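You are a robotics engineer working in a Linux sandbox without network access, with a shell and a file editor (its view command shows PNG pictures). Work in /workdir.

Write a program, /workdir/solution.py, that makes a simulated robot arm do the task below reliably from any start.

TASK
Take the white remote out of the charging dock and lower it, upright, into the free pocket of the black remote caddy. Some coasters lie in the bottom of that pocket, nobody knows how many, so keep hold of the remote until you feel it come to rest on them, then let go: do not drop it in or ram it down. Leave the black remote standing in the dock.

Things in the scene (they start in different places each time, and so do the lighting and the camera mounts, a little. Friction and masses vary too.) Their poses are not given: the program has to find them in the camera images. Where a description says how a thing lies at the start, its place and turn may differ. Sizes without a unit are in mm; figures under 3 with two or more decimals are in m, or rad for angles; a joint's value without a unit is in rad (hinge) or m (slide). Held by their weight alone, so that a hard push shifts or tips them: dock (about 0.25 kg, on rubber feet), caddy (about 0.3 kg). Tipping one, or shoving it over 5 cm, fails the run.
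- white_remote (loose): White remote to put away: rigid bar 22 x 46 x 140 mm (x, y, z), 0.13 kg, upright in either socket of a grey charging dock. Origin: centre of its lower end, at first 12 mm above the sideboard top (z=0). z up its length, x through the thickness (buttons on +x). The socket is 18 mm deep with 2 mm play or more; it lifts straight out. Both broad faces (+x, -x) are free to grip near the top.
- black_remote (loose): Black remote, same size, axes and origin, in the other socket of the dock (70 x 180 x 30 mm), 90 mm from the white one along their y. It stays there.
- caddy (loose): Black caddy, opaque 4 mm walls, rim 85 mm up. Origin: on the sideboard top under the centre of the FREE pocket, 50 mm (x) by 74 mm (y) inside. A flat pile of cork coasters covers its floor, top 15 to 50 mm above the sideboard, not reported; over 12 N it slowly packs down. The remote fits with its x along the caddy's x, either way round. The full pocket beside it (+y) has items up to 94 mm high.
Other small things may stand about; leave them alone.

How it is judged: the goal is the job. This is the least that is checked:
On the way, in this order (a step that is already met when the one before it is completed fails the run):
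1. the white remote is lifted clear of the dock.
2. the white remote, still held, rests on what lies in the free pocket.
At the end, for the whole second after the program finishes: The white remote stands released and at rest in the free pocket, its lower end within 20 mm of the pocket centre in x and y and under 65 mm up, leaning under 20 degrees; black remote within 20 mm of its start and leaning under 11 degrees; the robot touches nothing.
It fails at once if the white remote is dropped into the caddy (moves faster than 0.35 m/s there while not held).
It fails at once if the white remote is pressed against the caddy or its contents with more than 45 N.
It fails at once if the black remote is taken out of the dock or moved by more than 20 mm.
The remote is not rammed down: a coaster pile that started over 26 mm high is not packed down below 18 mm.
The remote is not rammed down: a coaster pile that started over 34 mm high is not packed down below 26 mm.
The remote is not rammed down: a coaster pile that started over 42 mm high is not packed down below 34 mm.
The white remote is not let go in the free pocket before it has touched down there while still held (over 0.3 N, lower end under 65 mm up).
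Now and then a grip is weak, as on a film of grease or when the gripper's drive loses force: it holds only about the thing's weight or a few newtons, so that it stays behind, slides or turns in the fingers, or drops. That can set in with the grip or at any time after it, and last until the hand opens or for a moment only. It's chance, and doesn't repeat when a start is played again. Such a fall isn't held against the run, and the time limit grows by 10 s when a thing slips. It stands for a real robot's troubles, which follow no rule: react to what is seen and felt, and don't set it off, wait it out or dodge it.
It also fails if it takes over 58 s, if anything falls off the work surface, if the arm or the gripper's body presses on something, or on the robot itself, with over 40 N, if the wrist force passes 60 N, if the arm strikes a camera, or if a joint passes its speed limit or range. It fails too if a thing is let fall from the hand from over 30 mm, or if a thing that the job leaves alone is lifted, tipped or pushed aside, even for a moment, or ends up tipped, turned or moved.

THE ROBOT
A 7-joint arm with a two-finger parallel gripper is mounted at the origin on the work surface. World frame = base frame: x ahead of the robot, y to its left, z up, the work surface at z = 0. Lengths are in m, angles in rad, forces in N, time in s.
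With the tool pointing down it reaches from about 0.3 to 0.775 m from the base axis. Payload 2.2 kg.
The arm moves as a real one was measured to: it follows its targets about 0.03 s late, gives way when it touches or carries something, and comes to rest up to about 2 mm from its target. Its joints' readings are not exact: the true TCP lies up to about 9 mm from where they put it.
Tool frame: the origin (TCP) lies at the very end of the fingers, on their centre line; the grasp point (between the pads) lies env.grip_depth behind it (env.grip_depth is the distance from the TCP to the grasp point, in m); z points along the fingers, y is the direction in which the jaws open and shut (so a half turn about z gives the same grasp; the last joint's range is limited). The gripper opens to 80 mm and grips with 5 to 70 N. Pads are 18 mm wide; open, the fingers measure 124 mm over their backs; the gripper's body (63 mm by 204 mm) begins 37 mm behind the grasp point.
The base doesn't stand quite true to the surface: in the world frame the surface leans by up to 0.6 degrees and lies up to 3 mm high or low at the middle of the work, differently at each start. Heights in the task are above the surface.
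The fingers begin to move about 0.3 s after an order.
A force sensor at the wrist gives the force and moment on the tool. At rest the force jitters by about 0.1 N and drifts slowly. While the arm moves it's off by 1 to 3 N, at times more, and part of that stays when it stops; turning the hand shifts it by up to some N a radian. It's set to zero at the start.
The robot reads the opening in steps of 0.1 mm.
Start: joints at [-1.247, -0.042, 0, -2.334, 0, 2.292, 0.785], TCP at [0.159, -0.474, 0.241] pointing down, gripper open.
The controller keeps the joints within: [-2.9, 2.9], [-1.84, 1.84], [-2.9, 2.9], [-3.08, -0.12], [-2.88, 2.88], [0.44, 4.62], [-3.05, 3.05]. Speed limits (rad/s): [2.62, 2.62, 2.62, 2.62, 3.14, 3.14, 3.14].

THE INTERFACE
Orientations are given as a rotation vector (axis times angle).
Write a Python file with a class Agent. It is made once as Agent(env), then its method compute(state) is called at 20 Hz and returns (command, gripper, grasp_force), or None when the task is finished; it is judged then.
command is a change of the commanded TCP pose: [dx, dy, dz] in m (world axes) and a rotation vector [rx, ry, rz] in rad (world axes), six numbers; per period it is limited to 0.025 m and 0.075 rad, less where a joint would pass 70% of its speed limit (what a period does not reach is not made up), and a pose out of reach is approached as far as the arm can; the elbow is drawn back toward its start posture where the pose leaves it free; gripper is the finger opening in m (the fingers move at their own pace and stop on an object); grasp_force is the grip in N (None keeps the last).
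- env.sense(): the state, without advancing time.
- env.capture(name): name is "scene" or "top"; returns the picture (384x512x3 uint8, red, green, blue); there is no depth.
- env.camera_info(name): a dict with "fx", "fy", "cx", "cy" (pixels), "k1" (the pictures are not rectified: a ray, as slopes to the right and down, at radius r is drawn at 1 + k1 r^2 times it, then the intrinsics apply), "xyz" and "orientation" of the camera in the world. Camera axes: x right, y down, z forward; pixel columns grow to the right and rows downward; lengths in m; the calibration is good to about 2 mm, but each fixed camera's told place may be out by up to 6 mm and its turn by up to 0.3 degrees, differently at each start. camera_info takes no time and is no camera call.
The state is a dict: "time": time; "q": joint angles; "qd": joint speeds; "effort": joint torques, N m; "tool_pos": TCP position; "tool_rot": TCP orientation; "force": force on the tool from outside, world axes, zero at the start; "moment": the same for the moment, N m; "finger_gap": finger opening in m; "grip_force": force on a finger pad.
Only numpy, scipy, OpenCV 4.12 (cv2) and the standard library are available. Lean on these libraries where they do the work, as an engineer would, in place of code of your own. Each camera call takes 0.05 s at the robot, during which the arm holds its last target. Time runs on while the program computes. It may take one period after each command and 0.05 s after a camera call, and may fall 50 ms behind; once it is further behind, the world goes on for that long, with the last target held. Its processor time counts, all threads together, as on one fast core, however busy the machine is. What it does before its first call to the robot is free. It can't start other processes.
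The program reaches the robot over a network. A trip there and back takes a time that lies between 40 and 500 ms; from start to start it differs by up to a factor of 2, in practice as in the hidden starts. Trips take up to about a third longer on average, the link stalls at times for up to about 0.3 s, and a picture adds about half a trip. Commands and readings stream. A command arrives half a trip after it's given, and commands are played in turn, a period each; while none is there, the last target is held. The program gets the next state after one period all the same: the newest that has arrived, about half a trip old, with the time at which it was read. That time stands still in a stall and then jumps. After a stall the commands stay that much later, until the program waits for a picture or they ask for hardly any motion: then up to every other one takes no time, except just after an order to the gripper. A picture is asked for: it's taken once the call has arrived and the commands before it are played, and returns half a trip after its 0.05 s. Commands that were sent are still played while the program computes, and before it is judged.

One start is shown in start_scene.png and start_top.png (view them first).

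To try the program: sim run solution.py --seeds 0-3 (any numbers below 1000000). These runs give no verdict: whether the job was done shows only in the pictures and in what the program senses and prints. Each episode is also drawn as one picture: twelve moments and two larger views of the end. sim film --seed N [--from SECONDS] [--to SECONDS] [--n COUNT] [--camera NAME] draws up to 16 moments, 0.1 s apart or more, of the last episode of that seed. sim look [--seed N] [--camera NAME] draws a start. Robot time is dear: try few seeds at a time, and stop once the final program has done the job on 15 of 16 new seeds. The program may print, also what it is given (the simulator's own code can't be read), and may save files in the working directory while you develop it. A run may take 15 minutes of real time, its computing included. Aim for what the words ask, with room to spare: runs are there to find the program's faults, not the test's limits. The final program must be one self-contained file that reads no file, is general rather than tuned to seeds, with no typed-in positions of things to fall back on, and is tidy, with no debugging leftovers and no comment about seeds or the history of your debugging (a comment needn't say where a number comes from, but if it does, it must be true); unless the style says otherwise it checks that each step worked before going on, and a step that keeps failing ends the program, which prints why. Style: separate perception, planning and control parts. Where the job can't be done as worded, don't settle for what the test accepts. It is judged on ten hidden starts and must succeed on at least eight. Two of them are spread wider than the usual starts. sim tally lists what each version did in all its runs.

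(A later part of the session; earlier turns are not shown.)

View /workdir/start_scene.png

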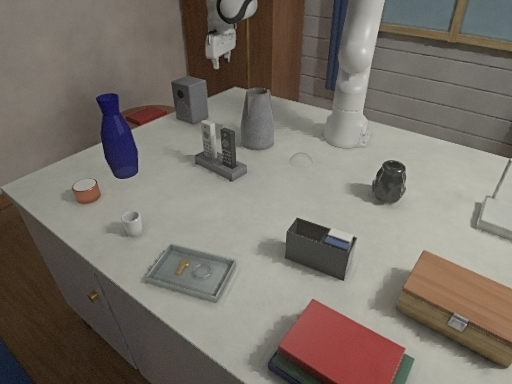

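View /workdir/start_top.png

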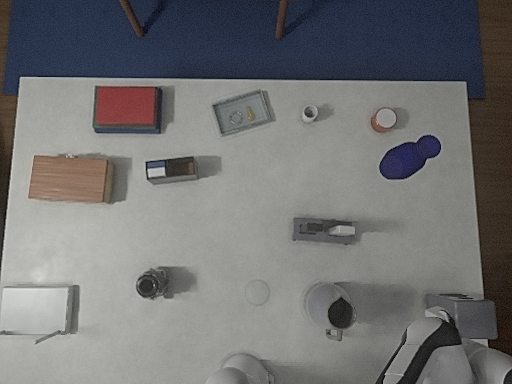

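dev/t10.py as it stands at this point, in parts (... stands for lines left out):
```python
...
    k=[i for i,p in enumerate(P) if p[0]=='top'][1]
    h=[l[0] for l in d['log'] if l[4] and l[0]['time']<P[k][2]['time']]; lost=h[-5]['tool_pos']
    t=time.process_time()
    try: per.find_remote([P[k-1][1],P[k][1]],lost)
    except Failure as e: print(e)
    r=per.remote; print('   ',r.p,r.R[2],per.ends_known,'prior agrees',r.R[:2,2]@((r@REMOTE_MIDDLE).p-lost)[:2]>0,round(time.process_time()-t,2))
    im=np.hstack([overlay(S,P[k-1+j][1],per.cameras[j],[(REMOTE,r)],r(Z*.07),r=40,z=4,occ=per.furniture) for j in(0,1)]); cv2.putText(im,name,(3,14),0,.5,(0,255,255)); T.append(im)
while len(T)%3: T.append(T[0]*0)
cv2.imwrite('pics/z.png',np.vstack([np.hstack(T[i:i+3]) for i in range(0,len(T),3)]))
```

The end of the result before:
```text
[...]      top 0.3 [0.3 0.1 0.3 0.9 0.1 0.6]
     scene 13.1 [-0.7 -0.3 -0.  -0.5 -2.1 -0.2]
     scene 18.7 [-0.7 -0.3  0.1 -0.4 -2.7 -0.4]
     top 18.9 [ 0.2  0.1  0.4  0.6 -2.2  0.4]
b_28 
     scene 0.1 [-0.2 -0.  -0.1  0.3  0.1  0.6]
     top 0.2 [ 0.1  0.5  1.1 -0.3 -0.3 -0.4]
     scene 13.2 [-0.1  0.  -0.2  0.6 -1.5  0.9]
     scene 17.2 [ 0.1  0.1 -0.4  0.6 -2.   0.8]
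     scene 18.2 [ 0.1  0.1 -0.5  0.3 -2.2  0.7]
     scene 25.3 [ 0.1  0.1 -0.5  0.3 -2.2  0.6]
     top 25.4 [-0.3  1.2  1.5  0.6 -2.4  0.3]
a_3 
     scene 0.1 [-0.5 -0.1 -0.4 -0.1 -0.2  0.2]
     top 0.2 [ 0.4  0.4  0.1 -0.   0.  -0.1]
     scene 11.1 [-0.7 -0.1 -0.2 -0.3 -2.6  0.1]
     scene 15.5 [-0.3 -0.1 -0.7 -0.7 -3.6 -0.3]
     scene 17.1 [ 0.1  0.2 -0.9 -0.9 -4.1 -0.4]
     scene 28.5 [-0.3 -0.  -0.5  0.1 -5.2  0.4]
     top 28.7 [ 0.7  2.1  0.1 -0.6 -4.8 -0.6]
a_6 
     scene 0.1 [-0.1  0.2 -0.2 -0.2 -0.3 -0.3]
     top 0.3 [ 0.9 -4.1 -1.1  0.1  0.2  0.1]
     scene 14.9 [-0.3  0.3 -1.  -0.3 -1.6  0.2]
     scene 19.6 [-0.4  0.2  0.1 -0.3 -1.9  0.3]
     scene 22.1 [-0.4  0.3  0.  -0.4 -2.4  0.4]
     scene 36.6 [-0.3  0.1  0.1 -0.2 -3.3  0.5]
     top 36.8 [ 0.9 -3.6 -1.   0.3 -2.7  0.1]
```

```bash
cd /workdir; cat > solution.py <<'E'
"""Move the white remote from its dock into the free pocket of the caddy.

Perception fits box models to the edges in the two cameras' pictures. Planning picks a grip that
serves both for taking the remote and for standing it in the pocket. Control moves the arm and
feels for contact. The task strings these together, checks each step, and looks for the remote
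and grips it afresh when it slips.
"""
import itertools
from dataclasses import dataclass, replace

import cv2
import numpy as np
from scipy import ndimage
from scipy.optimize import least_squares
from scipy.spatial.transform import Rotation

cv2.setNumThreads(1)

PERIOD = 0.05
MM = 1e-3
DEG = np.pi / 180
X, Y, Z = np.eye(3)


class Failure(Exception):
    """The job cannot be completed; the message says why."""


class Lost(Exception):
    """The remote is not where it should be and has to be looked for."""


class Regrip(Exception):
    """The grip will not do; the remote rests where it was taken and can be gripped again."""


# ==================================================================================================
# Geometry and models
# ==================================================================================================

def turn(rotvec):
    return cv2.Rodrigues(np.array(rotvec, float))[0]


def rotvec_of(matrix):
    return Rotation.from_matrix(matrix).as_rotvec()


@dataclass(frozen=True)
class Pose:
    """A rigid transform; calling it maps points from its own frame to the parent frame."""
    p: np.ndarray
    R: np.ndarray

    @staticmethod
    def level(x=0.0, y=0.0, z=0.0, yaw=0.0):
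        return Pose(np.array([x, y, z], float), turn(yaw * Z))

    def __call__(self, points):
        return points @ self.R.T + self.p

    def __matmul__(self, other):
        return Pose(self(other.p), self.R @ other.R)

    def inverse(self):
        return Pose(-self.R.T @ self.p, self.R.T)

    def shifted(self, shift):
        return Pose(self.p + shift, self.R)

    def at_height(self, z):
        return self.shifted((z - self.p[2]) * Z)

    def nudged(self, step, pivot=None):
        """Turned by step[3:] about the pivot (or its origin), then shifted by step[:3]."""
        pivot, rotation = self.p if pivot is None else pivot, turn(step[3:])
        return Pose(pivot + rotation @ (self.p - pivot) + step[:3], rotation @ self.R)

    def apart(self, other):
        """Distance and angle to another pose."""
        return np.linalg.norm(other.p - self.p), np.linalg.norm(rotvec_of(other.R @ self.R.T))

    @property
    def lean(self):
        return np.arccos(np.clip(self.R[2, 2], -1, 1))


class Solid:
    """A rigid thing made of boxes, each with a tone (0 black, 1 white), and points on its edges."""

    def __init__(self, *parts):
        """Each part is (x range, y range, z range, tone), the ranges in mm."""
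        self.boxes = np.array([np.transpose(part[:3]) for part in parts]) * MM
        self.tones = np.array([part[3] for part in parts])
        rows = []
        edges = itertools.product(self.boxes, range(3), (0, 1), (0, 1))
        for edge, (box, axis, i, j) in enumerate(edges):
            u, v = (axis + 1) % 3, (axis + 2) % 3
            count = int(np.clip((box[1, axis] - box[0, axis]) / (5 * MM), 1, 14))
            for along in np.linspace(*box[:, axis], 2 * count + 1)[1::2]:
                rows.append((np.roll([along, box[i, u], box[j, v]], axis), np.eye(3)[axis], edge))
        self.points, self.tangents, self.edges = map(np.array, zip(*rows))

    def contains(self, points, margin):
        low, high = self.boxes[:, :1] - margin, self.boxes[:, 1:] + margin
        return np.all((points > low) & (points < high), -1).any(0)


BLACK, BLUE, GREY, TABLE_TONE, WHITE = 0.2, 0.45, 0.45, 0.75, 0.9

REMOTE_SIZE = np.array([22, 46, 140]) * MM
REMOTE_MIDDLE = REMOTE_SIZE[2] / 2 * Z
SOCKET_Y, SOCKET_FLOOR, DOCK_HEIGHT = 45 * MM, 12 * MM, 30 * MM
POCKET_SIZE, RIM_HEIGHT = np.array([50, 74]) * MM, 85 * MM
LOWEST_PILE, HIGHEST_PILE = 15 * MM, 50 * MM

# The remote's rounded edges make it look a little smaller than it is.
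REMOTE = Solid(((-10.5, 10.5), (-22.3, 22.3), (1.5, 139.3), WHITE))
# The dock's frame has the black remote on its -y side and the white one on its +y side.
DOCK_PARTS = ((-35, 35), (-90, 90), (3, 30), GREY), ((-11, 11), (-68, -22), (12, 152), BLACK)
DOCK = Solid(*DOCK_PARTS)
LOADED_DOCK = Solid(*DOCK_PARTS, ((-11, 11), (22, 68), (12, 152), WHITE))
CADDY = Solid(((-29, 29), (-41, 105), (0, 85), BLACK),
              ((-23, 1), (45, 97), (80, 94), WHITE),
              ((3, 22), (45, 97), (80, 88), BLUE))

# The half turns that leave the remote's outline as it is; the last two swap its ends.
HALF_TURNS = [Pose.level().nudged(np.r_[0, 0, 0, np.pi * axis], REMOTE_MIDDLE)
              for axis in (0 * Z, Z, X, Y)]


def button_face():
    """Points on the remote's +x face, and how dark the buttons make each of them."""
    y, z = np.meshgrid(np.arange(-18, 19, 2), np.arange(5, 136, 2))
    dark = (np.hypot(y, z - 102) < 13) | (np.hypot(y, z - 130) < 5)
    for key_y, key_z in itertools.product((-13, 0, 13), (35, 48, 61, 74)):
        dark |= (np.abs(y - key_y) < 4) & (np.abs(z - key_z) < 3)
    return (np.column_stack([np.full(y.size, 11.5), y.ravel(), z.ravel()]) * MM,
            ndimage.gaussian_filter(dark.astype(float), 1.2).ravel())


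FACE_POINTS, FACE_DARKNESS = button_face()


def hand_solid(gap):
    """The fingers, the gripper's body and the wrist in the tool frame."""
    inner = gap / 2 / MM
    return Solid(((-9, 9), (inner, inner + 12), (-20, 0), WHITE),
                 ((-9, 9), (-inner - 12, -inner), (-20, 0), WHITE),
                 ((-11, 11), (inner, inner + 22), (-46, -20), WHITE),
                 ((-11, 11), (-inner - 22, -inner), (-46, -20), WHITE),
                 ((-32, 32), (-102, 102), (-115, -46), WHITE),
                 ((-50, 50), (-50, 50), (-300, -115), WHITE))


# ==================================================================================================
# Perception
# ==================================================================================================

CAMERAS = ("scene", "top")
CLEAR_OF_ARM = 0.27     # from this x on, the parked arm does not show in the top view


@dataclass(frozen=True)
class Camera:
    pose: Pose
    focal: np.ndarray
    centre: np.ndarray
    k1: float

    @staticmethod
    def from_info(info):
        return Camera(Pose(np.array(info["xyz"]), turn(info["orientation"])),
                      np.array([info["fx"], info["fy"]]), np.array([info["cx"], info["cy"]]),
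                      info["k1"])

    def project(self, points):
        local = (points - self.pose.p) @ self.pose.R
        slope = local[..., :2] / local[..., 2:]
        stretch = 1 + self.k1 * np.sum(slope ** 2, -1, keepdims=True)
        return slope * stretch * self.focal + self.centre

    def rays(self, pixels):
        """World directions through the pixels, scaled to unit depth."""
        drawn = (pixels - self.centre) / self.focal
        slope = cv2.undistortPoints(drawn[:, None], np.eye(3), np.array([self.k1, 0, 0, 0]))[:, 0]
        return np.column_stack([slope, np.ones(len(slope))]) @ self.pose.R.T


@dataclass(frozen=True)
class View:
    """A smoothed grey picture and the camera that took it."""
    camera: Camera
    grey: np.ndarray


def sample(image, pixels):
    """Bilinear lookup at a 2-D array of pixel positions."""
    return cv2.remap(image, pixels.astype(np.float32), None, cv2.INTER_LINEAR,
                     borderMode=cv2.BORDER_REPLICATE)


def cast(bodies, eye, rays):
    """Depth and tone of the first body, a (solid, pose) pair, that each ray meets."""
    depth, tone = np.full(len(rays), np.inf), np.full(len(rays), TABLE_TONE)
    for solid, pose in bodies:
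        origin, reciprocal = pose.inverse()(eye), 1 / (pose.R.T @ rays.T + 1e-12)
        for box, box_tone in zip(solid.boxes, solid.tones):
            low, high = (box - origin)[:, :, None] * reciprocal
            enter, leave = np.minimum(low, high).max(0), np.maximum(low, high).min(0)
            first = (enter < leave) & (enter < depth)
            depth[first], tone[first] = enter[first], box_tone
    return depth, tone


@dataclass
class EdgeMatch:
    """Points on a solid's visible edges, and where a picture shows those edges."""
    points: np.ndarray
    pixels: np.ndarray
    normals: np.ndarray
    weights: np.ndarray         # how clearly each edge shows
    best_weights: np.ndarray    # how clearly it could show

    def errors(self, camera, pose):
        return np.sum((camera.project(pose(self.points)) - self.pixels) * self.normals, 1)


def match_edges(grey, camera, body, everything, reach):
    """Look up to `reach` pixels across each visible model edge for a step of the expected sign."""
    solid, pose = body
    eye, points = camera.pose.p, pose(solid.points)
    seen = np.flatnonzero(cast(everything, eye, points - eye)[0] > 0.999)
    if len(seen) == 0:
        return EdgeMatch(np.zeros((0, 3)), *np.zeros((2, 0, 2)), *np.zeros((2, 0)))
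    pixels = camera.project(points[seen])
    tangents = camera.project(points[seen] + MM * solid.tangents[seen] @ pose.R.T) - pixels
    lengths = np.linalg.norm(tangents, axis=1) + 1e-9
    normals = tangents[:, ::-1] * [1, -1] / lengths[:, None]
    ahead, behind = (cast(everything, eye, camera.rays(pixels + side * normals))[1]
                     for side in (0.7, -0.7))
    sign = np.sign(ahead - behind) * (np.abs(ahead - behind) > 0.2)

    offsets = np.arange(-reach - 0.75, reach + 0.8, 0.25)
    profiles = sample(grey, pixels[:, None] + offsets[:, None] * normals[:, None])
    neighbours = ((solid.edges[seen, None] == solid.edges[seen])
                  & (np.abs(seen[:, None] - seen) <= 1))
    profiles = neighbours / neighbours.sum(1, keepdims=True) @ profiles
    steps = (profiles[:, 4:] - profiles[:, :-4]) / (profiles.mean(1, keepdims=True) + 25)
    steps = np.where(sign[:, None] == 0, np.abs(steps), np.maximum(steps * sign[:, None], 0))

    before, step, after = steps[:, :-2], steps[:, 1:-1], steps[:, 2:]
    offsets = offsets[3:-3]
    strength = step / (step + 0.05) * ((step >= before) & (step > after) & (step > 0.015))
    best = np.arange(len(seen)), np.argmax(strength * np.exp(-(offsets / reach) ** 2), 1)
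    vertex = (before - after)[best] / ((before - 2 * step + after)[best] - 1e-9) / 2
    found = offsets[best[1]] + 0.25 * np.clip(vertex, -1, 1)
    best_weights = np.minimum(1, lengths / 0.25) * np.where(ahead == behind, 0.4, 1)
    return EdgeMatch(solid.points[seen], pixels + found[:, None] * normals, normals,
                     strength[best] * best_weights, best_weights)


def fit_edges(views, build, spread, reaches, occluders=()):
    """Fit build(x) -> (cameras, bodies) to the pictures' edges, x being 0 +- spread beforehand.

    Returns the cameras, the bodies and the support, from 0 to 1, that the pictures give them.
    """
    spread = np.array(spread)

    def errors(x):
        cameras, bodies = build(x * spread)
        pairs = zip(matches, itertools.product(cameras, bodies))
        return np.concatenate([match.errors(camera, pose) for match, (camera, (_, pose)) in pairs])

    def residuals(x):
        return np.concatenate([2 * weights * soft * np.arcsinh(errors(x) / soft), x])

    x = np.zeros(len(spread))
    for reach in reaches:
        cameras, bodies = build(x * spread)
        matches = [match_edges(view.grey, camera, body, [*bodies, *occluders], reach)
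                   for view, camera in zip(views, cameras) for body in bodies]
        weights, soft = np.concatenate([match.weights for match in matches]), reach / 4
        x = least_squares(residuals, x, max_nfev=4).x
    # The added constant keeps a nearly hidden body from scoring well on a few edges.
    possible = sum(match.best_weights.sum() for match in matches) + 5
    return *build(x * spread), weights @ np.exp(-errors(x) ** 2) / possible


def fit_pose(views, solid, pose_for, spread, reaches, occluders=()):
    """Fit pose_for(x) of a single solid; returns the pose and its support."""
    cameras = [view.camera for view in views]
    _, bodies, support = fit_edges(views, lambda x: (cameras, [(solid, pose_for(x))]),
                                   spread, reaches, occluders)
    return bodies[0][1], support


def likeness(view, solid, pose):
    """Correlation of the picture with the solid's tones, over the solid and a border."""
    camera = view.camera
    outline = camera.project(pose(solid.points))
    ranges = (np.arange(a - 4, b + 4, 1.5) for a, b in zip(outline.min(0), outline.max(0)))
    grid = np.stack(np.meshgrid(*ranges), -1)
    depth, tone = cast([(solid, pose)], camera.pose.p, camera.rays(grid.reshape(-1, 2)))
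    near = ndimage.binary_dilation(np.isfinite(depth).reshape(grid.shape[:2]), iterations=2)
    return np.corrcoef(tone[near.ravel()], sample(view.grey, grid)[near])[0, 1]


def propose_poses(views, solid, count, least_x=0.0):
    """The best level poses within the arm's reach, judged by the outlines of the boxes' tops."""
    cell, pad = 4 * MM, 30
    xs = np.arange(least_x - pad * cell, 0.85 + pad * cell, cell)
    ys = np.arange(-0.65 - pad * cell, 0.65 + pad * cell, cell)
    ground = np.stack(np.meshgrid(xs, ys, [0.0], indexing="ij"), -1)[:, :, 0]
    slopes = []
    for box, tone in zip(solid.boxes, solid.tones):
        total = 0
        for view in views:
            plane = sample(np.log(view.grey + 25), view.camera.project(ground + box[1, 2] * Z))
            slope = np.array(np.gradient(cv2.GaussianBlur(plane, (0, 0), 0.9)))
            total = total + slope / (np.hypot(*slope) + 0.06)
        slopes.append(total if tone < TABLE_TONE else -total)

    yaws = np.arange(-180, 180, 6) * DEG
    rows, columns = len(xs) - 2 * pad, len(ys) - 2 * pad
    scores = np.zeros((len(yaws), rows, columns), np.float32)
    for score, yaw in zip(scores, yaws):
        axes = turn(yaw * Z)[:2, :2].astype(np.float32)
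        for (box, slope), axis in itertools.product(zip(solid.boxes, slopes), (0, 1)):
            across = axes[0, axis] * slope[0] + axes[1, axis] * slope[1]
            samples = 2 + int((box[1, 1 - axis] - box[0, 1 - axis]) / (25 * MM))
            for along in np.linspace(*box[:, 1 - axis], 2 * samples + 1)[1::2]:
                for side, accumulate in ((0, np.subtract), (1, np.add)):
                    point = axes[:, axis] * box[side, axis] + axes[:, 1 - axis] * along
                    i, j = pad + np.round(point / cell).astype(int)
                    accumulate(score, across[i:i + rows, j:j + columns], out=score)

    places = ground[pad:-pad, pad:-pad]
    radius = np.linalg.norm(places, axis=-1)
    best = scores.max(0) * (radius > 0.25) * (radius < 0.85)
    peaks = np.argwhere(best == ndimage.maximum_filter(best, 5))
    peaks = peaks[np.argsort(-best[tuple(peaks.T)])[:count]]
    return [Pose.level(*places[i, j], yaws[scores[:, i, j].argmax()]) for i, j in peaks]


def find_standing(views, solid, name):
    """Pose of a solid that stands somewhere on the surface."""
    def refine(guess):
        def build(x):
            cameras = [replace(view.camera, pose=view.camera.pose.shifted(shift))
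                       for view, shift in zip(views, x[3:].reshape(-1, 3))]
            return cameras, [(solid, guess @ Pose.level(x[0], x[1], 0, x[2]))]

        spread = [10 * MM, 10 * MM, 6 * DEG] + [3 * MM] * 6
        cameras, [(_, pose)], support = fit_edges(views, build, spread, (5, 3, 2))
        return pose, support * np.mean([likeness(replace(view, camera=camera), solid, pose)
                                        for view, camera in zip(views, cameras)])

    pose, quality = max(map(refine, propose_poses(views, solid, 12)), key=lambda fit: fit[1])
    if quality < 0.16:
        raise Failure(f"the {name} is not clearly seen (best match {quality:.2f})")
    return pose


def change_since(first, pose, view):
    """The view divided by the first one, out of which the remote at its first pose is painted."""
    outline = first.camera.project(pose(REMOTE.points)).round().astype(np.int32)
    mask = cv2.fillConvexPoly(np.zeros(first.grey.shape, np.uint8), cv2.convexHull(outline), 1)
    background = cv2.inpaint(first.grey, cv2.dilate(mask, np.ones((5, 5))), 3, cv2.INPAINT_NS)
    return replace(view, grey=150 * (view.grey + 25) / (background + 25))


def fallen_poses(changes):
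    """Guesses at a remote that stands, lies or is propped up where the pictures have changed."""
    eye = changes[1].camera.pose.p
    on_face = turn(np.pi / 2 * Y)
    for rest in (np.eye(3), on_face, on_face @ turn(np.pi / 2 * Z)):
        length, width, height = np.abs(rest) @ REMOTE_SIZE / MM
        outline = Solid(((-length / 2, length / 2), (-width / 2, width / 2), (0, height), WHITE))
        props = [(0, 0), (DOCK_HEIGHT, 0)]
        if length > height:
            props += [(RIM_HEIGHT, 0), *((0, pitch * DEG) for pitch in (-45, -30, -14, 14, 30, 45))]
        for place in propose_poses(changes, outline, 4, CLEAR_OF_ARM):
            for floor, pitch in props:
                middle = place(height / 2 * MM * Z)
                rise = floor + length / 2 * MM * abs(np.sin(pitch))
                middle = middle + rise * (eye - middle) / (eye - middle)[2]
                axes = place.R @ turn(pitch * Y) @ rest
                yield Pose(middle - axes @ REMOTE_MIDDLE, axes)


def button_match(views, pose, occluders):
    """Best correlation of the button pattern with a picture that shows the +x face."""
    points, matches = pose(FACE_POINTS), [0.0]
    for view in views:
        eye = view.camera.pose.p
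        seen = cast(occluders, eye, points - eye)[0] > 1
        facing = (eye - pose.p) @ pose.R[:, 0] / np.linalg.norm(eye - pose.p)
        if facing > 0.25 and seen.mean() > 0.4:
            grey = sample(view.grey, view.camera.project(points[None, seen]))[0]
            if grey.std() > 0.035 * grey.mean():
                matches.append(-np.corrcoef(grey, FACE_DARKNESS[seen])[0, 1])
    return max(matches)


def turned_by_buttons(views, pose, occluders):
    """The half turn of the pose that the buttons bear out, or None if they do not tell."""
    matches = [button_match(views, pose @ half_turn, occluders) for half_turn in HALF_TURNS]
    second, best = np.argsort(matches)[-2:]
    return pose @ HALF_TURNS[best] if matches[best] > max(0.4, matches[second] + 0.15) else None


class Perception:
    """Keeps the poses of the dock, the caddy and the white remote, in a frame on which both
    cameras agree. Pictures come as a list: the scene camera's and, if taken, the top camera's."""

    def __init__(self, cameras, pictures):
        self.cameras = cameras
        views = self.views(pictures)
        dock, caddy = find_standing(views, LOADED_DOCK, "dock"), find_standing(views, CADDY, "caddy")

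        def build(x):
            surface = Pose.level().nudged(np.r_[0, 0, x[:3], 0], (dock.p + caddy.p) / 2)
            dock_now = surface @ dock @ Pose.level(x[3], x[4], 0, x[5])
            caddy_now = surface @ caddy @ Pose.level(x[6], x[7], 0, x[8])
            remote = dock_now @ Pose.level(x[9], SOCKET_Y + x[10], SOCKET_FLOOR)
            return ([replace(camera, pose=camera.pose.nudged(step))
                     for camera, step in zip(cameras, x[11:].reshape(-1, 6))],
                    [(DOCK, dock_now), (CADDY, caddy_now), (REMOTE, remote)])

        spread = ([2 * MM, 0.3 * DEG, 0.3 * DEG]                # the surface's height and lean
                  + [10 * MM, 10 * MM, 6 * DEG] * 2             # the dock and the caddy
                  + [0.5 * MM] * 2                              # the remote in its socket
                  + ([3 * MM] * 3 + [0.15 * DEG] * 3) * 2)      # the cameras' mounts
        self.cameras, bodies, _ = fit_edges(views, build, spread, (4, 2, 1.5))
        self.dock, self.caddy, self.remote = (pose for _, pose in bodies)
        self.first_views, self.first_remote = self.views(pictures), self.remote
        self.ends_known = True

    def views(self, pictures):
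        return [View(camera, cv2.GaussianBlur(picture.mean(2, dtype=np.float32), (0, 0), 0.6))
                for camera, picture in zip(self.cameras, pictures)]

    @property
    def furniture(self):
        return [(DOCK, self.dock), (CADDY, self.caddy)]

    def track_furniture(self, pictures, occluders=()):
        """Follow small shifts of the dock and the caddy."""
        views = self.views(pictures)

        def track(solid, pose):
            moved, support = fit_pose(views, solid, lambda x: pose @ Pose.level(*x[:2], 0, x[2]),
                                      [4 * MM, 4 * MM, 2 * DEG], (5, 3, 2, 1.5), occluders)
            return moved if support > 0.3 else pose

        self.dock, self.caddy = track(DOCK, self.dock), track(CADDY, self.caddy)

    def held_remote(self, pictures, hand, expected):
        """Pose of the remote in the hand, which it may have slid or turned in; None if unseen."""
        views, tool = self.views(pictures), hand[1]
        # One view cannot tell depth from height, so it is allowed only small corrections.
        leeway = 2 * MM if len(views) == 1 else 6 * MM

        def refine(slide, swing, slipped):
            def pose_for(x):
                step = np.r_[x[:3] - (slide + x[3]) * Z, (swing + x[4]) * tool.R[:, 1] + x[5:]]
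                return expected.nudged(step, tool(-9 * MM * Z))

            spread = [leeway] * 3 + [6 * MM * slipped, 4 * DEG * slipped] + [0.3 * DEG] * 3
            pose, support = fit_pose(views, REMOTE, pose_for, spread, (4, 3, 2, 1.5),
                                     [hand, *self.furniture])
            return pose, support * (0.85 if slipped else 1)

        slips = itertools.product((0, 12 * MM, 24 * MM), (0, -12 * DEG, 12 * DEG))
        pose, support = max([refine(0, 0, False), *(refine(*slip, True) for slip in slips)],
                            key=lambda fit: fit[1])
        return pose if support > 0.22 else None

    def held_upside_down(self, pictures, hand, held):
        true_pose = turned_by_buttons(self.views(pictures), held, [hand, *self.furniture])
        return true_pose is not None and true_pose.R[:, 2] @ held.R[:, 2] < 0

    def refine_remote(self, views, guess, reaches, occluders=()):
        """Fit the remote's pose freely from a near guess; returns the pose and its support."""
        return fit_pose(views, REMOTE, lambda x: guess.nudged(x, guess(REMOTE_MIDDLE)),
                        [5 * MM, 5 * MM, 3 * MM, 3 * DEG, 3 * DEG, 5 * DEG], reaches,
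                        [*self.furniture, *occluders])

    def confirm_remote(self, pictures, hand, expected):
        """Whether the remote is seen near the expected pose; if so, that is its pose from now."""
        pose, support = self.refine_remote(self.views(pictures), expected, (4, 3, 2, 1.5), [hand])
        if support > 0.35:
            self.remote = pose
        return support > 0.35

    def find_remote(self, pictures, lost_at):
        """Find the remote, wherever it has got to, by its edges being new since the first pictures."""
        self.track_furniture(pictures)
        views = self.views(pictures)
        changes = [change_since(first, self.first_remote, view)
                   for first, view in zip(self.first_views, views)]
        guesses = [self.dock @ Pose.level(y=SOCKET_Y, z=SOCKET_FLOOR), *fallen_poses(changes)]
        for z, (roll, pitch) in itertools.product(
                np.linspace(LOWEST_PILE, HIGHEST_PILE, 3),
                ((0, 0), (0, -24), (0, -14), (0, 14), (0, 24), (-15, 0), (15, 0))):
            lean = np.array([roll, pitch, 0]) * DEG
            guesses.append(self.caddy @ Pose.level(z=z).nudged(np.r_[0, 0, 0, lean], 0.06 * Z))

        def refine(rough):
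            pose, support = self.refine_remote(views, rough[0], (3, 2, 1.5))
            sunk = max(0, -self.caddy.inverse()(pose(REMOTE.points))[:, 2].min() - 3 * MM)
            newness = self.refine_remote(changes, pose, (1.5,))[1]
            return pose, np.sqrt(support * newness) * np.exp(-sunk / (10 * MM))

        roughs = sorted((self.refine_remote(changes, guess, (5, 2.5)) for guess in guesses),
                        key=lambda fit: fit[1])
        pose, quality = max(map(refine, roughs[-10:]), key=lambda fit: fit[1])
        if quality < 0.22:
            raise Failure(f"the white remote is nowhere to be seen (best match {quality:.2f})")
        self.tell_ends(views, pose, lost_at)

    def tell_ends(self, views, pose, lost_at):
        """Settle which end of the remote is its top: by its buttons, or else by how it fell."""
        steep = abs(pose.R[2, 2]) > np.cos(45 * DEG)
        by_buttons = None if steep else turned_by_buttons(views, pose, self.furniture)
        self.ends_known = steep or by_buttons is not None
        # A toppling remote throws its top away from where it came down; unseen buttons face away.
        topward = Z if steep else (pose(REMOTE_MIDDLE) - lost_at) * [1, 1, 0]
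        away = pose.p - self.cameras[0].pose.p
        self.remote = by_buttons or max(
            (pose @ half_turn for half_turn in HALF_TURNS),
            key=lambda option: (option.R[:, 2] @ topward > 0, option.R[:, 0] @ away > 0))

    def in_pocket(self, margin=0.0):
        """Whether the remote's lower end is in the free pocket, this far inside its walls."""
        foot = self.caddy.inverse()(self.remote.p)
        return np.all(np.abs(foot[:2]) < POCKET_SIZE / 2 - margin) and foot[2] < RIM_HEIGHT - 20 * MM


# ==================================================================================================
# Planning
# ==================================================================================================

# Modified Denavit-Hartenberg rows (a, d, twist in degrees), then the TCP on the last link.
LINKS = [Pose(a * X, turn(twist * DEG * X)) @ Pose.level(z=d) for a, d, twist in (
    (0, 0.333, 0), (0, 0, -90), (0, 0.316, 90), (0.0825, 0, 90), (-0.0825, 0.384, -90),
    (0, 0, 90), (0.088, 0, 90))]
TCP = Pose.level(z=0.2192, yaw=-np.pi / 4)
JOINT_RANGE = np.array([[-2.9, -1.84, -2.9, -3.08, -2.88, 0.44, -3.05],
                        [2.9, 1.84, 2.9, -0.12, 2.88, 4.62, 3.05]])
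JOINT_MARGIN = 0.15

OPEN_GAP = 80 * MM
GRIP_FROM_TOP = 24 * MM
APPROACH = 55 * MM
TRANSIT_HEIGHT = 0.33                                   # of the TCP, the hand being empty
LOW_CARRY = RIM_HEIGHT + 45 * MM                        # of the remote's lower end
HIGH_CARRY = SOCKET_FLOOR + REMOTE_SIZE[2] + 40 * MM    # the same, over the black remote


def joints_to_tool(q):
    pose = Pose.level()
    for link, angle in zip(LINKS, q):
        pose = pose @ link @ Pose.level(yaw=angle)
    return pose @ TCP


def tool_to_joints(goal, seed=None):
    """Joint angles with the elbow up that reach the goal well inside their ranges, or None."""
    def residuals(q):
        pose = joints_to_tool(q)
        return np.r_[3 * (pose.p - goal.p), (pose.R - goal.R).ravel(), 0.02 * q[2], 0.005 * q[4]]

    low, high = JOINT_RANGE[0] + JOINT_MARGIN, JOINT_RANGE[1] - JOINT_MARGIN
    if seed is None:
        seed = np.array([np.arctan2(goal.p[1], goal.p[0]), 0.2, 0, -2.1, 0, 2.3, 0])
        twist = joints_to_tool(seed).R.T @ goal.R
        seed[6] = np.arctan2(twist[1, 0] - twist[0, 1], twist[0, 0] + twist[1, 1])
    fit = least_squares(residuals, np.clip(seed, low + 0.01, high - 0.01), bounds=(low, high),
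                        max_nfev=25, ftol=1e-3)
    return fit.x if np.linalg.norm(fit.fun[:12]) < 3e-3 else None


def progress(distance, angle, speed, acceleration):
    """Path parameters up to 1, one for each control period, for a trapezoid of speed."""
    length = max(distance, 0.2 * angle)
    cruise = max(distance / speed, angle / 1.25, np.sqrt(length / acceleration), PERIOD)
    ramp = max(length / cruise / acceleration, PERIOD)
    pace = np.convolve(*(np.ones(int(np.ceil(time / PERIOD))) for time in (cruise, ramp)))
    return np.cumsum(pace) / pace.sum()


def line_path(start, goal, speed, acceleration):
    step = np.r_[goal.p - start.p, rotvec_of(goal.R @ start.R.T)]
    return [start.nudged(step * s) for s in progress(*start.apart(goal), speed, acceleration)]


def swing_path(start, goal, q, speed, acceleration):
    """A long move: even in the joints, so that the wrist winds the right way, and in height."""
    first, last = tool_to_joints(start, q), tool_to_joints(goal)
    if first is None or last is None:
        raise Failure("a pose on the way is out of the arm's reach")

    def pose_at(s):
        pose = joints_to_tool(first + s * (last - first))
        return pose.at_height(start.p[2] + s * (goal.p[2] - start.p[2]))

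    legs = [a.apart(b) for a, b in itertools.pairwise(map(pose_at, np.linspace(0, 1, 9)))]
    distance, angle = len(legs) * np.max(legs, 0)
    angle = max(angle, np.abs(last - first).max())
    return [*map(pose_at, progress(distance, angle, speed, acceleration)[:-1]), goal]


def tilt(tool):
    """Angle between the fingers and straight down."""
    return np.pi - tool.lean


@dataclass
class GraspPlan:
    pick: Pose      # the tool, gripping the remote where it is
    seat: Pose      # the remote, upright under the pocket's centre, in the caddy's frame
    width: float    # the remote between the jaws
    gap: float      # the opening to come in with


def plan_grasp(perception, grip_depth, q):
    """Choose how to grip the remote so that it can be both picked up and stood in the pocket.

    An upright remote is taken from above by its broad faces. For a fallen one the hand leans
    about its jaws, so that the turn to upright is shared between picking and placing.
    """
    remote, caddy = perception.remote, perception.caddy
    options = []
    for quarter, angle in itertools.product(range(4), np.arange(-90, 91, 15) * DEG):
        axes = turn(quarter * np.pi / 2 * Z) @ turn(np.pi * X) @ turn(angle * Y)
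        grip = Pose((REMOTE_SIZE[2] - GRIP_FROM_TOP) * Z + grip_depth * axes[:, 2], axes)
        width, pick = REMOTE_SIZE[1 - quarter % 2], remote @ grip
        if tilt(pick) < 62 * DEG and abs(pick.R[2, 1]) < 0.65:
            options.append((tilt(pick) ** 2 + angle ** 2 + 10 * width, grip, width))

    def collides(hand, tool, bodies):
        return any(solid.contains(pose.inverse()(tool(hand.points)), 3 * MM).any()
                   or hand.contains(tool.inverse()(pose(solid.points)), 3 * MM).any()
                   for solid, pose in bodies)

    best_cost, best = np.inf, None
    for cost, grip, width in sorted(options, key=lambda option: option[0]):
        if cost > best_cost:
            break
        gap = min(OPEN_GAP, width + 44 * MM)
        hand, pick = hand_solid(gap), remote @ grip
        lowest = caddy.inverse()(pick(hand.points))[:, 2].min()
        pick = pick.shifted(max(0, 3 * MM - lowest) * Z)
        way_in = [pick @ Pose.level(z=-back) for back in np.linspace(0, APPROACH, 3)]
        if any(collides(hand, tool, perception.furniture) for tool in way_in):
            continue
        pick_joints = tool_to_joints(pick)
        if pick_joints is None or tool_to_joints(way_in[-1].at_height(TRANSIT_HEIGHT)) is None:
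            continue
        for seat in Pose.level(), Pose.level(yaw=np.pi):
            low, high = (caddy @ seat.at_height(z) @ grip for z in (LOWEST_PILE, HIGH_CARRY))
            place_joints = tool_to_joints(low)
            if (place_joints is None or tool_to_joints(high) is None
                    or collides(hand, low, perception.furniture)):
                continue
            total = (cost + 0.01 * np.abs(pick_joints - q).max()
                     + 0.03 * np.abs(place_joints - pick_joints).max())
            if total < best_cost:
                best_cost, best = total, GraspPlan(pick, seat, width, gap)
    if best is None:
        raise Failure("the remote is where the hand cannot take hold of it")
    return best


def plan_showing(perception, in_hand):
    """A tool pose that holds the remote upright above its place, its face to the scene camera."""
    x, y, _ = place = perception.remote(REMOTE_MIDDLE)
    sight = perception.cameras[0].pose.p - place
    for aside in np.array([0, -25, 25, -50, 50]) * DEG:
        yaw = np.arctan2(sight[1], sight[0]) + aside
        tool = Pose.level(x, y, HIGH_CARRY, yaw) @ in_hand.inverse()
        if tool_to_joints(tool) is not None:
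            return tool
    return None


def carry_height(perception, start, goal, q):
    """Height of the remote's lower end on the way: no more than what stands there calls for."""
    black = perception.dock(-SOCKET_Y * Y)
    nearest = min(np.linalg.norm((pose.p - black)[:2]) for pose in swing_path(start, goal, q, 1, 2))
    low_is_clear = nearest > 80 * MM and max(tilt(start), tilt(goal)) < 10 * DEG
    return LOW_CARRY if low_is_clear else HIGH_CARRY


# ==================================================================================================
# Control
# ==================================================================================================

STIFFNESS = 1700.0      # N/m by which the arm gives way
SOFT_GRIP, FIRM_GRIP = 5.0, 40.0
TOUCH_FORCE, RESTING_FORCE = 3.5, 2.0


class Arm:
    """Motion and touch primitives. Each is a generator of commands, one for each period."""

    def __init__(self, env):
        self.env = env
        self.state = env.sense()
        self.target = self.tool
        self.gap_order, self.grip_order = OPEN_GAP, SOFT_GRIP
        self.holding = False
        self.lag = np.inf

    @property
    def tool(self):
        return Pose(np.array(self.state["tool_pos"]), turn(self.state["tool_rot"]))

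    @property
    def hand(self):
        return hand_solid(self.gap), self.tool

    @property
    def time(self):
        return self.state["time"]

    @property
    def gap(self):
        return self.state["finger_gap"]

    @property
    def grip_is_weak(self):
        return self.state["grip_force"] < self.grip_order / 2

    def capture(self, name):
        """Take a picture; the shortest wait for one serves as a measure of the link's delay."""
        before = self.env.sense()["time"]
        picture = self.env.capture(name)
        self.state = self.env.sense()
        self.lag = min(self.lag, max(self.time - before, 2 * PERIOD))
        return picture

    def step(self, pose=None):
        pose = pose or self.target
        command = np.r_[pose.p - self.target.p, rotvec_of(pose.R @ self.target.R.T)]
        self.target = pose
        yield command, self.gap_order, self.grip_order
        if self.holding and self.gap < 0.75 * REMOTE_SIZE[0]:
            self.holding = False
            raise Lost("the remote slipped out of the fingers")

    def wait(self, seconds):
        """Hold still; returns the distinct readings that arrived meanwhile."""
        end, readings = self.time + seconds, {}
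        while self.time < end:
            yield from self.step()
            readings[self.time] = self.state
        return list(readings.values())

    def settle(self):
        """Wait until the commands given have been played and the arm stands still."""
        yield from self.wait(self.lag)
        deadline = self.time + 1.0
        while self.time < deadline and (np.abs(self.state["qd"]).max() > 0.02
                                        or np.linalg.norm(self.tool.p - self.target.p) > 6 * MM):
            yield from self.step()

    def wrench(self):
        """Mean force and moment at rest."""
        readings = yield from self.wait(0.14)
        return tuple(np.mean([state[key] for state in readings], 0) for key in ("force", "moment"))

    def move(self, goal, speed=0.3, acceleration=1.0):
        for pose in line_path(self.target, goal, speed, acceleration):
            yield from self.step(pose)

    def swing(self, goal, speed=0.45, acceleration=1.0):
        """A long move, made good if the controller had to cut some of its steps short."""
        for _ in range(3):
            for pose in swing_path(self.target, goal, self.state["q"], speed, acceleration):
                yield from self.step(pose)
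            yield from self.settle()
            distance, angle = self.tool.apart(goal)
            if distance < 5 * MM and angle < 1.5 * DEG:
                return
            self.target = self.tool
        raise Failure("the arm does not arrive where it is sent")

    def probe(self, direction, distance, speed, max_lead):
        """Advance until something pushes back; returns whether something did.

        The target never leads the last reading by more than max_lead, which bounds the force
        however late the readings come. A push is confirmed at rest and then eased.
        """
        yield from self.settle()
        rest, _ = yield from self.wrench()
        start, slack = self.target.p, self.target.p - self.tool.p
        pace, deadline = 0.0, self.time + 20
        while (left := distance - (self.target.p - start) @ direction) > 1e-6:
            if self.time > deadline:
                raise Failure("the arm makes no headway")
            lead = (self.target.p - self.tool.p - slack) @ direction
            pace = min(pace + speed / 4, speed * max(0, 1 - lead / max_lead))
            yield from self.step(self.target.shifted(min(left, pace * PERIOD) * direction))
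            if (rest - self.state["force"]) @ direction > TOUCH_FORCE or left <= pace * PERIOD:
                yield from self.settle()
                force, _ = yield from self.wrench()
                push, pace = (rest - force) @ direction, 0.0
                if push > 0.8 * TOUCH_FORCE:
                    excess = (push - RESTING_FORCE) / STIFFNESS
                    yield from self.move(self.target.shifted(-excess * direction))
                    yield from self.settle()
                    return True
        return False

    def close(self, force):
        """Close the fingers until they stop, on something or on each other."""
        opening, deadline = self.gap, self.time + self.lag + 2.5
        self.gap_order, self.grip_order = 0.0, force
        while self.time < deadline:
            before = self.gap
            yield from self.wait(0.09)
            if abs(self.gap - before) < 0.3 * MM and self.gap < opening - 3 * MM:
                return

    def open(self, gap):
        self.holding, self.gap_order = False, gap
        deadline = self.time + self.lag + 3.0
        while self.gap < gap - 3 * MM:
            if self.time > deadline:
                raise Failure("the fingers do not open")
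            yield from self.step()

    def centre_grip(self, free_moment):
        """Give way along the jaws until a softly held thing no longer pulls the hand sideways."""
        for _ in range(5):
            _, moment = yield from self.wrench()
            pull = (free_moment - moment) @ self.tool.R[:, 0]
            if abs(pull) < 0.13:
                return
            yield from self.move(self.target.shifted(np.sign(pull) * 2 * MM * self.target.R[:, 1]))
            yield from self.settle()


# ==================================================================================================
# The task
# ==================================================================================================

ATTEMPTS = 4
TEST_LIFT = 35 * MM
LAST_FRESH_START = 46.0     # s; after this there is no time to redo a set-down


class Agent:
    def __init__(self, env):
        self.env = env
        self.arm = Arm(env)
        self.parking = self.arm.tool.at_height(TRANSIT_HEIGHT)
        self.perception = None
        self.plan = None
        self.in_hand = None     # the remote in the tool frame
        self.commands = self.run()

    def compute(self, state):
        self.arm.state = state
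        try:
            return next(self.commands, None)
        except Failure as failure:
            self.report(f"giving up: {failure}")
            return None

    def report(self, message):
        print(f"{self.arm.time:5.1f} s  {message}")

    def look(self, cameras=CAMERAS):
        return [self.arm.capture(name) for name in cameras]

    def run(self):
        cameras = [Camera.from_info(self.env.camera_info(name)) for name in CAMERAS]
        self.perception = Perception(cameras, self.look())
        for _ in range(ATTEMPTS):
            self.plan = plan_grasp(self.perception, self.env.grip_depth, self.arm.state["q"])
            try:
                yield from self.reach()
                yield from self.grip()
                yield from self.lift()
                yield from self.carry()
                yield from self.set_down()
                yield from self.check_result()
                return
            except Regrip as reason:
                self.report(f"{reason}; gripping it again")
                yield from self.let_go()
            except Lost as reason:
                self.report(f"{reason}; looking for it")
                lost_at = self.arm.tool.p
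                yield from self.let_go()
                yield from self.search(lost_at)
        raise Failure(f"{ATTEMPTS} attempts have gone wrong")

    def reach(self):
        """Bring the open fingers around the remote."""
        arm, pick = self.arm, self.plan.pick
        before = pick @ Pose.level(z=-APPROACH)
        arm.gap_order = self.plan.gap
        distance, angle = arm.target.apart(before)
        if distance > 20 * MM or angle > 10 * DEG:
            yield from arm.move(arm.target.at_height(TRANSIT_HEIGHT))
            yield from arm.swing(before.at_height(TRANSIT_HEIGHT))
        yield from arm.move(before)
        if (yield from arm.probe(pick.R[:, 2], APPROACH, 0.09, 14 * MM)):
            if (pick.p - arm.tool.p) @ pick.R[:, 2] > 14 * MM:
                raise Lost("the hand met something on its way to the remote")
            yield from arm.move(arm.target.shifted(2.5 * MM * Z))
            yield from arm.settle()

    def grip(self):
        """Close softly, centre the hand on the remote, and only then grip firmly."""
        arm = self.arm
        _, free_moment = yield from arm.wrench()
        yield from arm.close(SOFT_GRIP)
        if abs(arm.gap - self.plan.width) > 8 * MM:
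            raise Lost(f"the fingers closed to {arm.gap / MM:.0f} mm, not on the remote")
        yield from arm.centre_grip(free_moment)
        arm.grip_order, arm.holding = FIRM_GRIP, True
        deadline = arm.time + arm.lag + 0.8
        while arm.grip_is_weak and arm.time < deadline:
            yield from arm.step()
        yield from arm.wait(0.2)
        if arm.grip_is_weak:
            raise Regrip(f"the fingers hold the remote with only {arm.state['grip_force']:.0f} N")
        self.in_hand = Pose(arm.tool.p, self.plan.pick.R).inverse() @ self.perception.remote
        self.report("remote gripped")

    def lift(self):
        """Lift the remote clear, and put it back if it is not held well or not by its top end."""
        arm, perception = self.arm, self.perception
        yield from arm.move(arm.target.shifted(TEST_LIFT * Z), 0.08, 0.3)
        if perception.remote.lean < 10 * DEG and not perception.in_pocket():
            distance, angle = yield from self.check_hold()
            slipping = arm.grip_is_weak or distance > 8 * MM or angle > 6 * DEG
            if slipping and (yield from self.put_back()):
                raise Regrip("the remote was not held well")
        if not perception.ends_known and (showing := plan_showing(perception, self.in_hand)):
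            raised = arm.target.at_height(showing.p[2])
            yield from arm.move(raised, 0.25, 0.6)
            yield from arm.swing(showing, 0.4, 0.6)
            yield from self.check_hold()
            if perception.held_upside_down(self.look(CAMERAS[:1]), arm.hand, self.held):
                yield from arm.swing(raised, 0.4, 0.6)
                if not (yield from self.put_back()):
                    raise Failure("the remote is upside down and cannot be laid back")
                perception.remote, perception.ends_known = perception.remote @ HALF_TURNS[2], True
                raise Regrip("the remote was held by its lower end")

    def put_back(self):
        """Lower the remote to where it was taken from; returns whether it got there."""
        arm, place = self.arm, self.perception.remote
        back = place @ self.in_hand.inverse()
        clearance = min(arm.target.p[2] - back.p[2], TEST_LIFT)
        yield from arm.move(back.shifted(clearance * Z), 0.25, 0.6)
        yield from arm.probe(-Z, clearance + 8 * MM, 0.04, 6 * MM)
        return self.held.p[2] - place.p[2] < 9 * MM

    def carry(self):
        arm = self.arm
        height = carry_height(self.perception, arm.target, self.over_pocket(LOW_CARRY), arm.state["q"])
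        goal = self.over_pocket(height)
        yield from arm.move(arm.target.at_height(goal.p[2]), 0.25, 0.5)
        yield from arm.swing(goal, 0.4, 0.6)

    def set_down(self):
        """Aim by sight, lower the remote until it is felt to rest on the coasters, and let go."""
        arm = self.arm
        for _ in range(3):
            yield from self.check_hold()
            yield from arm.move(self.over_pocket(RIM_HEIGHT + 14 * MM), 0.2, 0.5)
            yield from self.check_hold()
            yield from arm.move(self.over_pocket(RIM_HEIGHT + 10 * MM), 0.05, 0.4)
            # Fast to just above the highest pile; then slowly, to below the lowest pile by as much
            # as a weakly held remote can slide up before it meets the gripper's body.
            fast = RIM_HEIGHT - HIGHEST_PILE
            touched = ((yield from arm.probe(-Z, fast, 0.04, 7 * MM))
                       or (yield from arm.probe(-Z, 70 * MM, 0.016, 5.5 * MM)))
            height = self.perception.caddy.inverse()(self.held.p)[2]
            if touched and height < HIGHEST_PILE + 14 * MM:
                self.report(f"remote rests on the coasters, {height / MM:.0f} mm up")
                return
            self.report(f"no proper touchdown, {height / MM:.0f} mm up; aiming again")
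            yield from arm.move(self.over_pocket(LOW_CARRY), 0.1, 0.4)
        raise Failure("the remote does not come to rest in the pocket")

    def check_result(self):
        """Let go and see that the remote stands in the pocket."""
        arm, perception, placed = self.arm, self.perception, self.held
        yield from self.let_go()
        yield from arm.move(arm.target.shifted(40 * MM * Z))
        yield from arm.settle()
        seen = perception.confirm_remote(self.look(CAMERAS[:1]), arm.hand, placed)
        if not (seen and self.stands_in_pocket()):
            if arm.time > LAST_FRESH_START:
                raise Failure("the remote is set down but not seen to stand, and time is up")
            yield from self.search(placed.p)
            if not self.stands_in_pocket():
                raise Regrip("the remote did not stay upright in the pocket")
        foot = perception.caddy.inverse()(perception.remote.p) / MM
        self.report(f"done: the remote stands ({foot[0]:.0f}, {foot[1]:.0f}) mm from the pocket's "
                    f"centre and leans {perception.remote.lean / DEG:.0f} degrees")

    def stands_in_pocket(self):
        return self.perception.in_pocket(8 * MM) and self.perception.remote.lean < 12 * DEG

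    def let_go(self):
        """Open the fingers and draw them back."""
        arm = self.arm
        yield from arm.open(self.plan.gap)
        if arm.target.p[2] < TRANSIT_HEIGHT - APPROACH:
            yield from arm.move(arm.target @ Pose.level(z=-APPROACH), 0.15, 0.6)

    def search(self, lost_at):
        """Take the arm out of the cameras' way and find the remote."""
        yield from self.arm.move(self.arm.target.at_height(TRANSIT_HEIGHT))
        yield from self.arm.swing(self.parking)
        self.perception.find_remote(self.look(), lost_at)
        remote = self.perception.remote
        self.report(f"remote found at {remote.p.round(3)}, leaning {remote.lean / DEG:.0f} degrees")

    @property
    def held(self):
        return self.arm.tool @ self.in_hand

    def over_pocket(self, height):
        """Tool pose that holds the remote upright over the pocket's centre at this height."""
        return self.perception.caddy @ self.plan.seat.at_height(height) @ self.in_hand.inverse()

    def check_hold(self):
        """See how the remote sits in the hand; returns how far and through what angle it moved."""
        arm, perception = self.arm, self.perception
        yield from arm.settle()
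        # Only a leaning hand leaves the remote in the top camera's sight.
        pictures = self.look(CAMERAS if tilt(arm.tool) > 35 * DEG else CAMERAS[:1])
        expected = self.held
        seen = perception.held_remote(pictures, arm.hand, expected)
        if seen is None:
            self.report("the held remote is not made out; going by the arm's readings")
            seen = expected
        self.in_hand = arm.tool.inverse() @ seen
        perception.track_furniture(pictures[:1], [arm.hand, (REMOTE, seen)])
        return expected.apart(seen)
E
cat > dev/go.sh <<'E'
#!/bin/bash
cd /workdir; cat solution.py dev/harness.py > dev/logged.py
tag=$1; shift
for a in "$@"; do s=${a%%:*}; x=""; [[ $a == *:* ]] && x=",${a#*:}"
echo "{\"name\":\"${tag}_$s\"$x}" > dev/cfg.json; sim run dev/logged.py --seeds $s | grep -v -e '^1 run' -e 'printed:' -e drawn | sed 's/(forces smoothed.*limit)//'; done
E
cat >> dev/harness.py <<'E'
_hr=Perception.held_remote
def _held(s,pics,hand,exp):
    p=_hr(s,pics,hand,exp)
    if p is not None: print('         held',((exp.inverse()@p).p*1e3).round(1),(rotvec_of(exp.R.T@p.R)/DEG).round(1))
    return p
Perception.held_remote=_held
_sp=swing_path
_sw=Arm.swing
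E
python3 - <<'E'
s=open('dev/t10.py').read()
s=s.replace("    try: per.find_remote","    mx=[]\n    def spy(it,**k):\n        it=list(it) if not isinstance(it,(int,float)) else it\n        if isinstance(it[0],tuple): print([round(float(x[1]),2) for x in it],end=' ')\n        return max(it,**k)\n    S.max=lambda *a,**k: spy(*a,**k) if k else max(*a)\n    try: per.find_remote").replace("    r=per.remote;","    del S.max\n    r=per.remote;")
open('dev/t10.py','w').write(s)
E
OMP_NUM_THREADS=1 python3 dev/t10.py b_{20..31} a_{2..7}
```

View /workdir/pics/z.png

```text
b_20 [0.49, 0.41, 0.37, 0.45, 0.38, 0.49, 0.53, 0.48, 0.29, 0.57] 
Traceback (most recent call last):
  File "/workdir/dev/t10.py", line 22, in <module>
    r=per.remote; print('   ',r.p,r.R[2],per.ends_known,'prior agrees',r.R[:2,2]@((r@REMOTE_MIDDLE).p-lost)[:2]>0,round(time.process_time()-t,2))
                                                                                   ~^~~~~~~~~~~~~~
  File "/workdir/solution.py", line 63, in __matmul__
    return Pose(self(other.p), self.R @ other.R)
                     ^^^^^^^
AttributeError: 'numpy.ndarray' object has no attribute 'p'
```

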